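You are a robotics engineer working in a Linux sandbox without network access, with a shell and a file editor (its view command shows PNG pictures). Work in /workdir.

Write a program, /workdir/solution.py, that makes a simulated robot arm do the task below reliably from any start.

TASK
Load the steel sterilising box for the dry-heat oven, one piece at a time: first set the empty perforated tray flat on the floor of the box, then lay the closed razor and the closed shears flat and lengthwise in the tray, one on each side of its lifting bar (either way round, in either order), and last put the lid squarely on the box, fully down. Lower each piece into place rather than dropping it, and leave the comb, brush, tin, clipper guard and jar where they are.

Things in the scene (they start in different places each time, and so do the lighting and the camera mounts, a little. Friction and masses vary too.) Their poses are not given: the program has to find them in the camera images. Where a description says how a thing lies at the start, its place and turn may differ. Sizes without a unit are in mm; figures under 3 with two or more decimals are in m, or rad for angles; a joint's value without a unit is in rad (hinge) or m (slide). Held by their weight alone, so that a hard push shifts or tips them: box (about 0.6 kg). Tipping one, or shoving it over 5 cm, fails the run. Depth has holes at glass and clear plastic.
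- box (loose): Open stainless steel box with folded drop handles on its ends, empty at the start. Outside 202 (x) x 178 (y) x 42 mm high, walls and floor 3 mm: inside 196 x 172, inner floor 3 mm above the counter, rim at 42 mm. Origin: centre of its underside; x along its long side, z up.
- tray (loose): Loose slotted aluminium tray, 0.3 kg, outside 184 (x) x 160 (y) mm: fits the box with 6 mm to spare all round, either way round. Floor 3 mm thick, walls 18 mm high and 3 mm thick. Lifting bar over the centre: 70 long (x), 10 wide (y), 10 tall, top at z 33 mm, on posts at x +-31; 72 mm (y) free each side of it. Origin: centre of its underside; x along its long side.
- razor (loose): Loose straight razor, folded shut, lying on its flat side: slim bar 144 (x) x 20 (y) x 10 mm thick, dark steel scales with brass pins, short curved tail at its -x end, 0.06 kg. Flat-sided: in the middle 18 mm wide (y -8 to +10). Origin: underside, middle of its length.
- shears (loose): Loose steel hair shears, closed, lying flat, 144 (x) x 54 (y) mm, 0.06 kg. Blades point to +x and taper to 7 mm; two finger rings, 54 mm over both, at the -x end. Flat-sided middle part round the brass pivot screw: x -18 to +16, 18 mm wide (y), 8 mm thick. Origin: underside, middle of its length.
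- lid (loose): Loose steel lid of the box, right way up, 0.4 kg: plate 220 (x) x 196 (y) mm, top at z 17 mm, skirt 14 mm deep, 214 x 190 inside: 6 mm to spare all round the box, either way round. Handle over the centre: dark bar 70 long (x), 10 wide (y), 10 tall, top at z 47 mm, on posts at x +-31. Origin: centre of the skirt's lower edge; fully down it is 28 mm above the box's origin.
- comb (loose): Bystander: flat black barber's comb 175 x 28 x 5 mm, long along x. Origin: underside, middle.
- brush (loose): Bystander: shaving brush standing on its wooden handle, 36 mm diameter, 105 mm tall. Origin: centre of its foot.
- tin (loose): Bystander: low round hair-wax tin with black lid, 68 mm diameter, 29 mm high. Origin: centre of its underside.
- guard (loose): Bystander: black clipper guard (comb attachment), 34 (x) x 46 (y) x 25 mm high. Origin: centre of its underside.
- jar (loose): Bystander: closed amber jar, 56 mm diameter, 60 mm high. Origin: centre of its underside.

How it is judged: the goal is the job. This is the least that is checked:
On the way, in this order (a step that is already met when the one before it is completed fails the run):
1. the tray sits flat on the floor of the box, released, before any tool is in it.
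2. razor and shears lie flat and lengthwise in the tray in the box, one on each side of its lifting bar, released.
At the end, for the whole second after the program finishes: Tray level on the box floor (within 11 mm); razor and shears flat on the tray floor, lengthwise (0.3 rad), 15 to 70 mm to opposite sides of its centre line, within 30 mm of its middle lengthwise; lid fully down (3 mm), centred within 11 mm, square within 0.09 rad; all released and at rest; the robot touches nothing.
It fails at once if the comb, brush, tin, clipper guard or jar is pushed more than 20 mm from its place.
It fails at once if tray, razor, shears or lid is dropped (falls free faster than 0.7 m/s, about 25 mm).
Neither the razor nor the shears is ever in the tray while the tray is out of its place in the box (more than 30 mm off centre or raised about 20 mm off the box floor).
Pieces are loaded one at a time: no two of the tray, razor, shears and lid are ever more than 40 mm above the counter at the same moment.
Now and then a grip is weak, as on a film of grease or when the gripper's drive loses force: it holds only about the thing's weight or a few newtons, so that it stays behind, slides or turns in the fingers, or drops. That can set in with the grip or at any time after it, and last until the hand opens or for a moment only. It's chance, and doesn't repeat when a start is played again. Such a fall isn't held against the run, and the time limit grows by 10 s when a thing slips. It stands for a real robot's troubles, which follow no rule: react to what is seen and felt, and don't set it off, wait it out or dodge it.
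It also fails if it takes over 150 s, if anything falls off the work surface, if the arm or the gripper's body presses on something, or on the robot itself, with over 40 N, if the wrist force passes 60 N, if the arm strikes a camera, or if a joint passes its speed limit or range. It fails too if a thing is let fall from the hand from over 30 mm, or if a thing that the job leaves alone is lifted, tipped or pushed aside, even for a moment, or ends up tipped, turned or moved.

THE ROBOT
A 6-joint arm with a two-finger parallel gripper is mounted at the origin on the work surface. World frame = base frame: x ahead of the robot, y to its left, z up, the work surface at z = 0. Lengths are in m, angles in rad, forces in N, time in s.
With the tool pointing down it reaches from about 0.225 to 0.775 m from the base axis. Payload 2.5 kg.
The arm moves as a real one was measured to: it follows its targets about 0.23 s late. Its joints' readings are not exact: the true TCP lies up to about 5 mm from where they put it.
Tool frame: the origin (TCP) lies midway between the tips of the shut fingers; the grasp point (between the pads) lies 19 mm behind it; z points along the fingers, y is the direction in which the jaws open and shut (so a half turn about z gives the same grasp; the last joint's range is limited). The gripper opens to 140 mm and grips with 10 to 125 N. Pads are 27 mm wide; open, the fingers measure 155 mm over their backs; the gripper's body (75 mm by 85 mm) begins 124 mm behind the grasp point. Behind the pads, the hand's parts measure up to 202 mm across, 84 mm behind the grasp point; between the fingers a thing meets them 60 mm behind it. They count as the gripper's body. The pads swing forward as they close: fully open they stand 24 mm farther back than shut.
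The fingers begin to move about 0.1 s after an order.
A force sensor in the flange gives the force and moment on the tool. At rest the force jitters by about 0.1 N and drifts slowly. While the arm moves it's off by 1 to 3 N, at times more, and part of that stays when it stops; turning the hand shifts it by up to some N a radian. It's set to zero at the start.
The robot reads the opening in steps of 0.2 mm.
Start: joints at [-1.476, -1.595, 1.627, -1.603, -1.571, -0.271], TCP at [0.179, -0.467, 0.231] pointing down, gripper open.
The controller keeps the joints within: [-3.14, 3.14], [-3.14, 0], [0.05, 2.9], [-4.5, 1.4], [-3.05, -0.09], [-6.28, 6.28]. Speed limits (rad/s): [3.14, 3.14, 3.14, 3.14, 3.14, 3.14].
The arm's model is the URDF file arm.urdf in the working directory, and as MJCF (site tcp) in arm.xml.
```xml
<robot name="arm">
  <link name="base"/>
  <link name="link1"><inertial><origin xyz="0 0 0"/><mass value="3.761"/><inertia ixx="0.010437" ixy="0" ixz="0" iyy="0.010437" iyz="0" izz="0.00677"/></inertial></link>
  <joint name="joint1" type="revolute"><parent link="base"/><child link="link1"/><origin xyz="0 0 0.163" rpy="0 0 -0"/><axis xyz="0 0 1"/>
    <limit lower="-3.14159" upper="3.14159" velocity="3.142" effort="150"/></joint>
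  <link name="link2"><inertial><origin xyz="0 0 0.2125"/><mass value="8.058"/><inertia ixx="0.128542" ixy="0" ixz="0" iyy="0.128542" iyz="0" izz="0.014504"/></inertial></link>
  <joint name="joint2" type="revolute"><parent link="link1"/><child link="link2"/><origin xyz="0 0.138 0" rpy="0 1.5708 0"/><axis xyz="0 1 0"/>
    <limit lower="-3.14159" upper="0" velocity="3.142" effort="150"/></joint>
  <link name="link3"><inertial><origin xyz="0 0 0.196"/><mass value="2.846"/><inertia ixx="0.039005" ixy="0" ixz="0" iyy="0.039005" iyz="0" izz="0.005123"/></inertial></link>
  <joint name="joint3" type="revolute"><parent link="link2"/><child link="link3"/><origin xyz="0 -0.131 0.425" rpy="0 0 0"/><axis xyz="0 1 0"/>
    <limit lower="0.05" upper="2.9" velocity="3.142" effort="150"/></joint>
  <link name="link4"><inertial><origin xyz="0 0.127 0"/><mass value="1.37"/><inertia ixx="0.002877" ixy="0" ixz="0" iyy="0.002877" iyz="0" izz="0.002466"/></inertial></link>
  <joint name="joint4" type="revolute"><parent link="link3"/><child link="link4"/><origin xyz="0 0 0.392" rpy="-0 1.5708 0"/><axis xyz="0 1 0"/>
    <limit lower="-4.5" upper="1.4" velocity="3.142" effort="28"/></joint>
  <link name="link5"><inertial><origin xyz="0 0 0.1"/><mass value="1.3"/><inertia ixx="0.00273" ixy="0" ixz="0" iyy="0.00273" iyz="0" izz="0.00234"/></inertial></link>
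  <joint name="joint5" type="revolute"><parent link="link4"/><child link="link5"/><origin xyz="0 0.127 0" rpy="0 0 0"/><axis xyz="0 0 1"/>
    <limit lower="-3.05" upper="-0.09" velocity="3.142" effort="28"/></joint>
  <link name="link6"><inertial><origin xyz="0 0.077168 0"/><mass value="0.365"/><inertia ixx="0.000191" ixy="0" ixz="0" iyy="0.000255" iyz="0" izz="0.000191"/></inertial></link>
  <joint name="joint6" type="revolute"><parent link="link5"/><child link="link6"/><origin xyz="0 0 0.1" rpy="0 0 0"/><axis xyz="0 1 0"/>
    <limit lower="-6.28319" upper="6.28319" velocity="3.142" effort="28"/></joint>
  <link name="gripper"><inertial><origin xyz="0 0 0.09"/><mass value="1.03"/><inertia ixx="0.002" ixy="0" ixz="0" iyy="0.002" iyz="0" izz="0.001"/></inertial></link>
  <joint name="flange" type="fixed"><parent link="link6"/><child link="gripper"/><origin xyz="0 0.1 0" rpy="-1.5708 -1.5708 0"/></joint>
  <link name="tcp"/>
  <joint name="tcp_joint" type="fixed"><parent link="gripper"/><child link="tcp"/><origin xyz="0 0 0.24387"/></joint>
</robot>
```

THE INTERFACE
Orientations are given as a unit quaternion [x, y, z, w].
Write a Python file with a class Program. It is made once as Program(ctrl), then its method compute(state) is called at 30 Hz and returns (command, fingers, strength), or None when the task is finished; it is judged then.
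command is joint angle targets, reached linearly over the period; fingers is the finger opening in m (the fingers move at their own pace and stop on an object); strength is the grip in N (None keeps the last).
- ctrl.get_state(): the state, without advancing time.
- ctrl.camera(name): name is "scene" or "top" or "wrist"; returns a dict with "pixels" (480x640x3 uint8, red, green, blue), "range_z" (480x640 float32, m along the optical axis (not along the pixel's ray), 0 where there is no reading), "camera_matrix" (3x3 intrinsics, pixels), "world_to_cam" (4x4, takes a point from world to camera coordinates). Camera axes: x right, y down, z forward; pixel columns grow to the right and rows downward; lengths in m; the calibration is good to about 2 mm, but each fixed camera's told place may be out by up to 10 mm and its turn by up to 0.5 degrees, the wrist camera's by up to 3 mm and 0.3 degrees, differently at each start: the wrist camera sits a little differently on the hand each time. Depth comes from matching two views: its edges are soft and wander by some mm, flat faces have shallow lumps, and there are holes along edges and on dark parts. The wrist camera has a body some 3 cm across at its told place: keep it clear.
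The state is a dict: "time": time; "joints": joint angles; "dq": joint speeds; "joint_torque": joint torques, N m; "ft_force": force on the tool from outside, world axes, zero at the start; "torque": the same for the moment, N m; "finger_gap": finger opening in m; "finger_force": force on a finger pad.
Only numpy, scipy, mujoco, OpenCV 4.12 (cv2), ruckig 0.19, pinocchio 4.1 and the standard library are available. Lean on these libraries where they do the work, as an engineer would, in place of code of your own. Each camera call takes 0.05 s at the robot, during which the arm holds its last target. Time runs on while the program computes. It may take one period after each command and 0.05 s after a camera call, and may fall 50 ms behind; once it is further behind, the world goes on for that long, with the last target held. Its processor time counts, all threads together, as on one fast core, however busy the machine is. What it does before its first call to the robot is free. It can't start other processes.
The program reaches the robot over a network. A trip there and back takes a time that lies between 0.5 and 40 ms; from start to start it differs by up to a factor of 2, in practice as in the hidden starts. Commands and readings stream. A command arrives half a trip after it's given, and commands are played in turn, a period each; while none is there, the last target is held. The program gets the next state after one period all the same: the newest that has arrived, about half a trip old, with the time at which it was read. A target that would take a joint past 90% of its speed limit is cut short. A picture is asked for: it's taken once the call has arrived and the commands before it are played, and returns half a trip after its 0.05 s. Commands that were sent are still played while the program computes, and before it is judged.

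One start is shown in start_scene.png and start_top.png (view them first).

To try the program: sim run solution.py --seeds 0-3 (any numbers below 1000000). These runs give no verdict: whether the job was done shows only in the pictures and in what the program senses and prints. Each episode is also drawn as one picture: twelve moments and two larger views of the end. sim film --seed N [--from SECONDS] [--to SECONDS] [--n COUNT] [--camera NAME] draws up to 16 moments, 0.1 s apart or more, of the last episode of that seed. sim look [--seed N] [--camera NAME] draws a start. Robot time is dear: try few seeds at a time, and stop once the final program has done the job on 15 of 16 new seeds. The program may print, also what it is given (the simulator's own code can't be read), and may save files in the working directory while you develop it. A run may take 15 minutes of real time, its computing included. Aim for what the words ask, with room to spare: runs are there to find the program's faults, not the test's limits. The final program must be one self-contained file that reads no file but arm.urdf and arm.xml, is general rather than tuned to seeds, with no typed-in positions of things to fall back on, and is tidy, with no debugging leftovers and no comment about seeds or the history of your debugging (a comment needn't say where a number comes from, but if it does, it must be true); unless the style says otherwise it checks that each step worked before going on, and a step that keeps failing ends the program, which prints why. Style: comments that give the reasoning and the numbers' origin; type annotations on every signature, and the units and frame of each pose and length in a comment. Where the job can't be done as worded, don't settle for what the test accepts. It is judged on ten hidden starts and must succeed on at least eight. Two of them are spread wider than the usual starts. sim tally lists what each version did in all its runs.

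View /workdir/start_scene.png

View /workdir/start_top.png

```bash
cd /workdir; ls -la; cat arm.xml; sim --help; sim run --help; sim look --help; sim film --help; nproc; python -V
```

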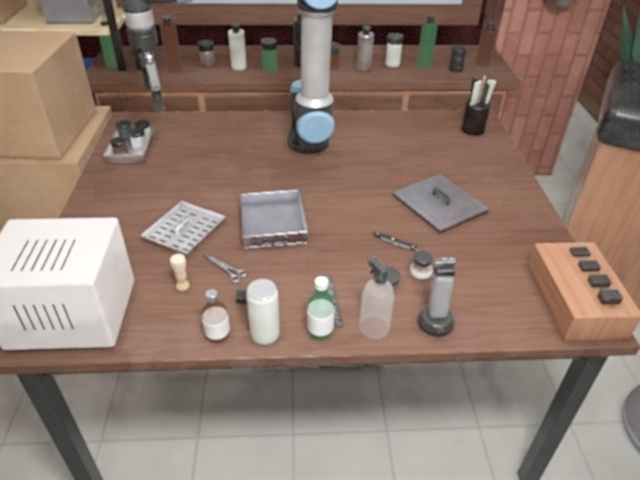

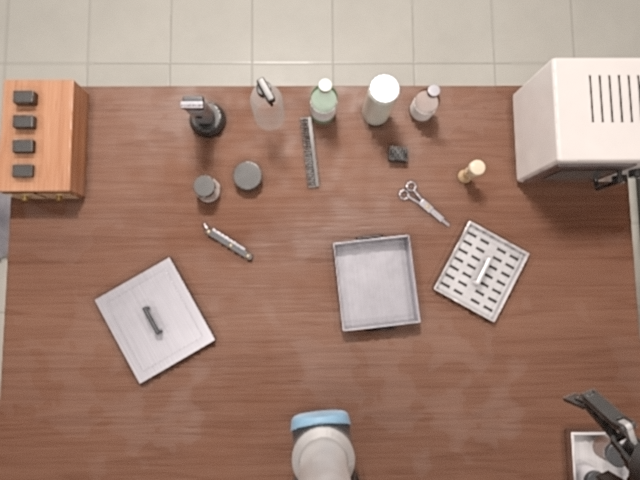

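```text
total 776
drwxr-xr-x  3 agent agent   4096 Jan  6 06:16 .
drwxr-xr-x 23 root  root    4096 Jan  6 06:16 ..
-rw-r--r--  1 agent agent   2854 Jan  1  1970 arm.urdf
-rw-r--r--  1 agent agent   1910 Jan  1  1970 arm.xml
drwxr-xr-x  2 agent agent   4096 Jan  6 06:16 pics
-rw-r--r--  1 agent agent 381106 Jan  1  1970 start_scene.png
-rw-r--r--  1 agent agent 385805 Jan  1  1970 start_top.png
<mujoco model="arm">
  <compiler angle="radian" eulerseq="XYZ"/>
  <worldbody>
    <body name="link1" pos="0 0 0.163" euler="0 0 -0">
      <joint name="joint1" axis="0 0 1" range="-3.14159 3.14159" armature="2.92"/>
      <inertial pos="0 0 0" mass="3.761" fullinertia="0.010437 0.010437 0.00677 0 0 0"/>
      <body name="link2" pos="0 0.138 0" euler="0 1.5708 0">
        <joint name="joint2" axis="0 1 0" range="-3.14159 0" armature="2.93"/>
        <inertial pos="0 0 0.2125" mass="8.058" fullinertia="0.128542 0.128542 0.014504 0 0 0"/>
        <body name="link3" pos="0 -0.131 0.425" euler="0 0 0">
          <joint name="joint3" axis="0 1 0" range="0.05 2.9" armature="2.59"/>
          <inertial pos="0 0 0.196" mass="2.846" fullinertia="0.039005 0.039005 0.005123 0 0 0"/>
          <body name="link4" pos="0 0 0.392" euler="-0 1.5708 0">
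            <joint name="joint4" axis="0 1 0" range="-4.5 1.4" armature="0.304"/>
            <inertial pos="0 0.127 0" mass="1.37" fullinertia="0.002877 0.002877 0.002466 0 0 0"/>
            <body name="link5" pos="0 0.127 0" euler="0 0 0">
              <joint name="joint5" axis="0 0 1" range="-3.05 -0.09" armature="0.299"/>
              <inertial pos="0 0 0.1" mass="1.3" fullinertia="0.00273 0.00273 0.00234 0 0 0"/>
              <body name="link6" pos="0 0 0.1" euler="0 0 0">
                <joint name="joint6" axis="0 1 0" range="-6.28319 6.28319" armature="0.292"/>
                <inertial pos="0 0.077168 0" mass="0.365" fullinertia="0.000191 0.000255 0.000191 0 0 0"/>
                <body name="gripper" pos="0 0.1 0" euler="-1.5708 -1.5708 0">
                  <inertial pos="0 0 0.090" mass="1.03" diaginertia="0.002 0.002 0.001"/>
                  <site name="tcp" pos="0 0 0.24387"/>
                </body>
              </body>
            </body>
          </body>
        </body>
      </body>
    </body>
  </worldbody>
</mujoco>usage: sim [-h] {run,look,film,tally} ...

positional arguments:
  {run,look,film,tally}

options:
  -h, --help            show this help message and exit
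usage: sim run [-h] [--seeds SEEDS] [--film] program

positional arguments:
  program

options:
  -h, --help     show this help message and exit
  --seeds SEEDS
  --film
usage: sim look [-h] [--seed SEED] [--camera CAMERA]

options:
  -h, --help       show this help message and exit
  --seed SEED
  --camera CAMERA
usage: sim film [-h] [--seed SEED] [--from START] [--to STOP] [--n N]
                [--camera CAMERA]

options:
  -h, --help       show this help message and exit
  --seed SEED
  --from START
  --to STOP
  --n N
  --camera CAMERA
4
Python 3.13.15
```

```bash
cd /workdir; for s in 1 2 3 4 5 6 7 8 9 10 11 12; do sim look --seed $s --camera top; done; sim look --seed 1 --camera wrist; ls pics; python -c "import matplotlib; print(matplotlib.__version__)"; python -c "import cv2,scipy,mujoco,ruckig,pinocchio;print(scipy.__version__,mujoco.__version__)"
```

```text
picture: /workdir/pics/look_1.png
picture: /workdir/pics/look_2.png
picture: /workdir/pics/look_3.png
picture: /workdir/pics/look_4.png
picture: /workdir/pics/look_5.png
picture: /workdir/pics/look_6.png
picture: /workdir/pics/look_7.png
picture: /workdir/pics/look_8.png
picture: /workdir/pics/look_9.png
picture: /workdir/pics/look_10.png
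picture: /workdir/pics/look_11.png
picture: /workdir/pics/look_12.png
picture: /workdir/pics/look_13.png
look_1.png
look_10.png
look_11.png
look_12.png
look_13.png
look_2.png
look_3.png
look_4.png
look_5.png
look_6.png
look_7.png
look_8.png
look_9.png
1.16.1 3.10.0
Traceback (most recent call last):
  File "<string>", line 1, in <module>
    import matplotlib; print(matplotlib.__version__)
    ^^^^^^^^^^^^^^^^^
ModuleNotFoundError: No module named 'matplotlib'
```

```bash
cd /workdir; mkdir -p dev; python -c "
import cv2,numpy as np
im=[cv2.imread(f'pics/look_{i}.png') for i in range(1,13)]
print(im[0].shape)
cv2.imwrite('dev/m.png',np.vstack([np.hstack(im[i*3:i*3+3]) for i in range(4)]))"
```

View /workdir/dev/m.png

View /workdir/pics/look_13.png

```text
(480, 640, 3)
```

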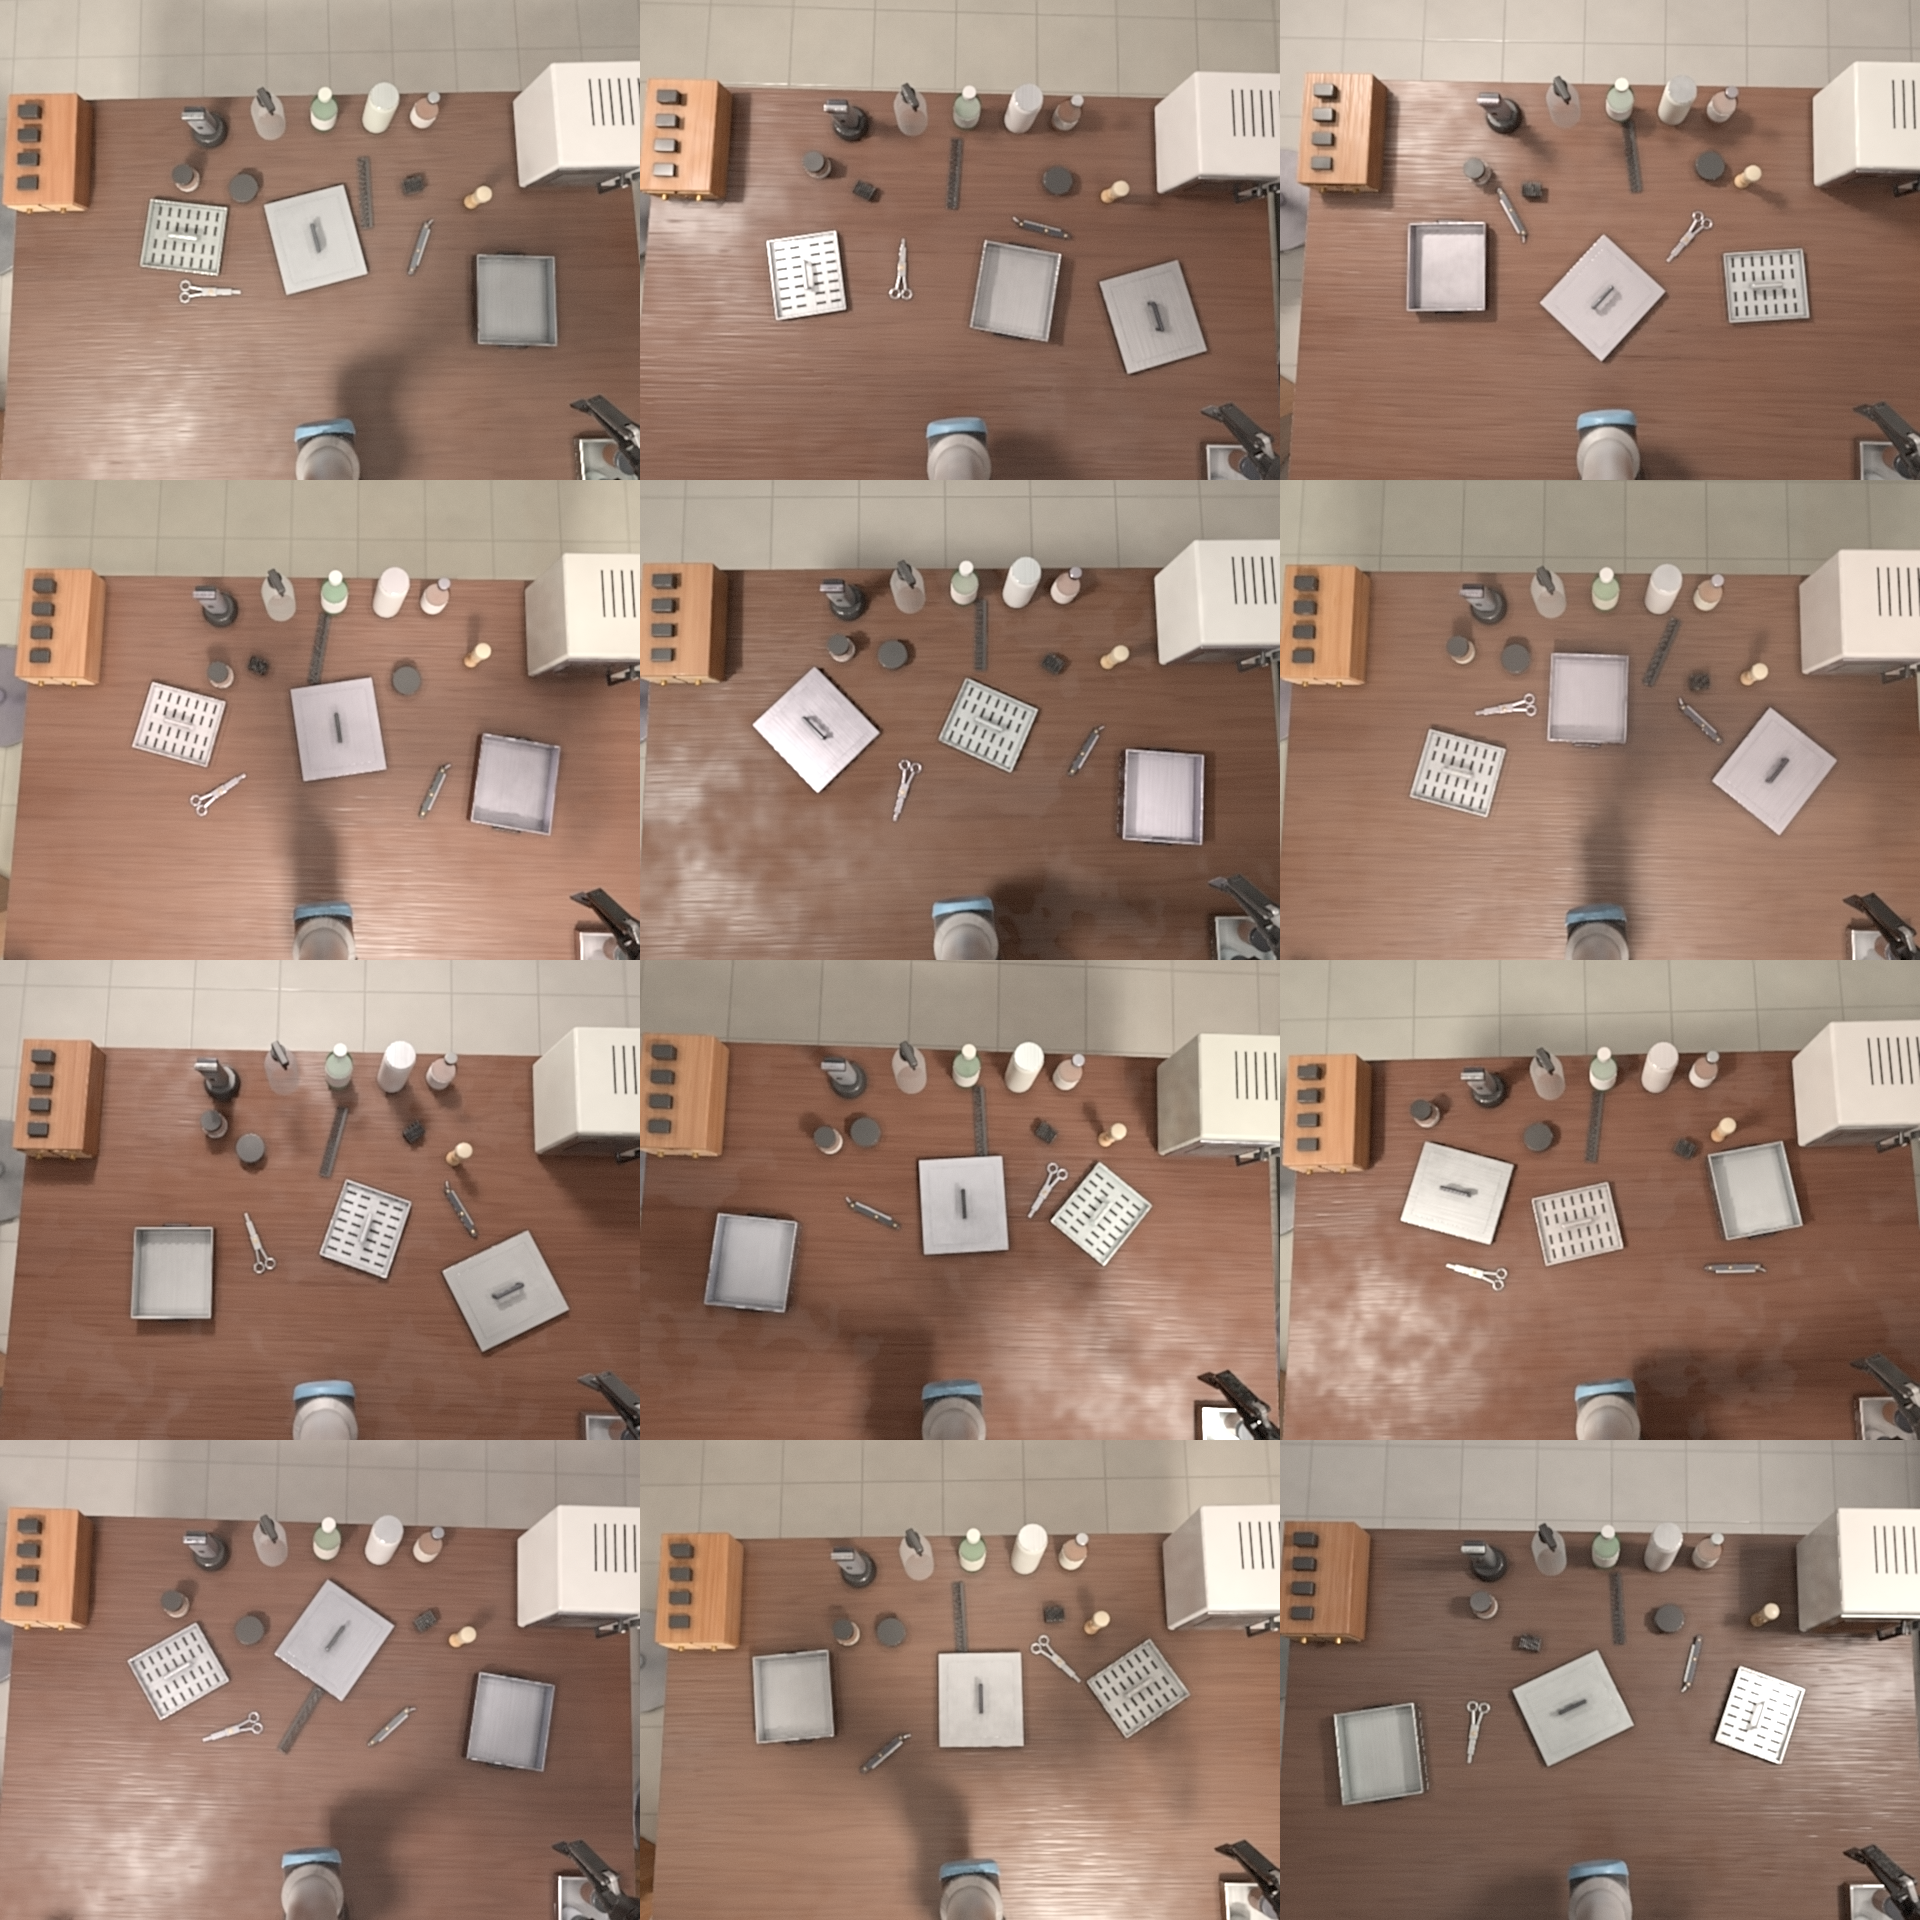

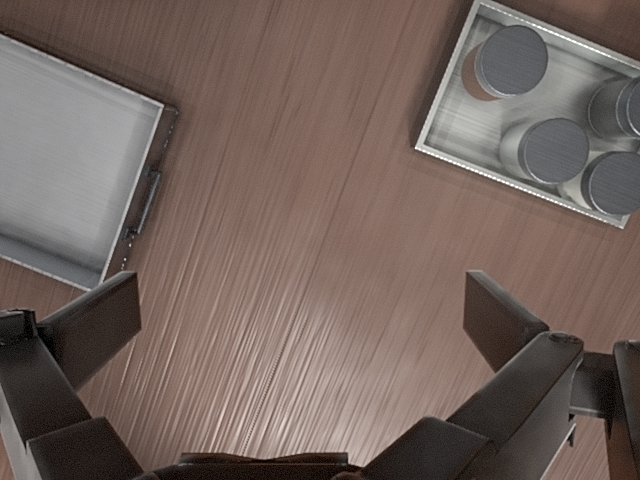

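```bash
cd /workdir; cat > dev/probe0.py <<'E'
import numpy as np, pickle, glob, os
class Program:
    def __init__(s, ctrl): s.c=ctrl
    def compute(s, st):
        d={n:s.c.camera(n) for n in ("top","scene","wrist")}
        d['top2']=s.c.camera('top')
        d['st']=st
        import hashlib
        h=hashlib.md5(d['top']['world_to_cam'].tobytes()).hexdigest()[:6]
        pickle.dump(d,open(f'/workdir/dev/s_{h}.pkl','wb')); print(h)
        return None
E
time sim run dev/probe0.py --seeds 1-4; ls dev
```

```text
seed 1: ran (1.55 s)
  peaks (forces smoothed over 0.04 s; joint_speed as a share of its limit): {'wrist_N': 0.04, 'joint_speed': 0.0}
  printed:
    4f7d40
seed 2: ran (1.57 s)
  peaks (forces smoothed over 0.04 s; joint_speed as a share of its limit): {'wrist_N': 0.04, 'joint_speed': 0.0}
  printed:
    feef93
seed 3: ran (1.58 s)
  peaks (forces smoothed over 0.04 s; joint_speed as a share of its limit): {'wrist_N': 0.04, 'joint_speed': 0.0}
  printed:
    baf946
seed 4: ran (1.56 s)
  peaks (forces smoothed over 0.04 s; joint_speed as a share of its limit): {'wrist_N': 0.04, 'joint_speed': 0.0}
  printed:
    710a44
4 run
m.png
probe0.py
s_4f7d40.pkl
s_710a44.pkl
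s_baf946.pkl
s_feef93.pkl

real	0m11.811s
user	0m0.031s
sys	0m0.030s
```

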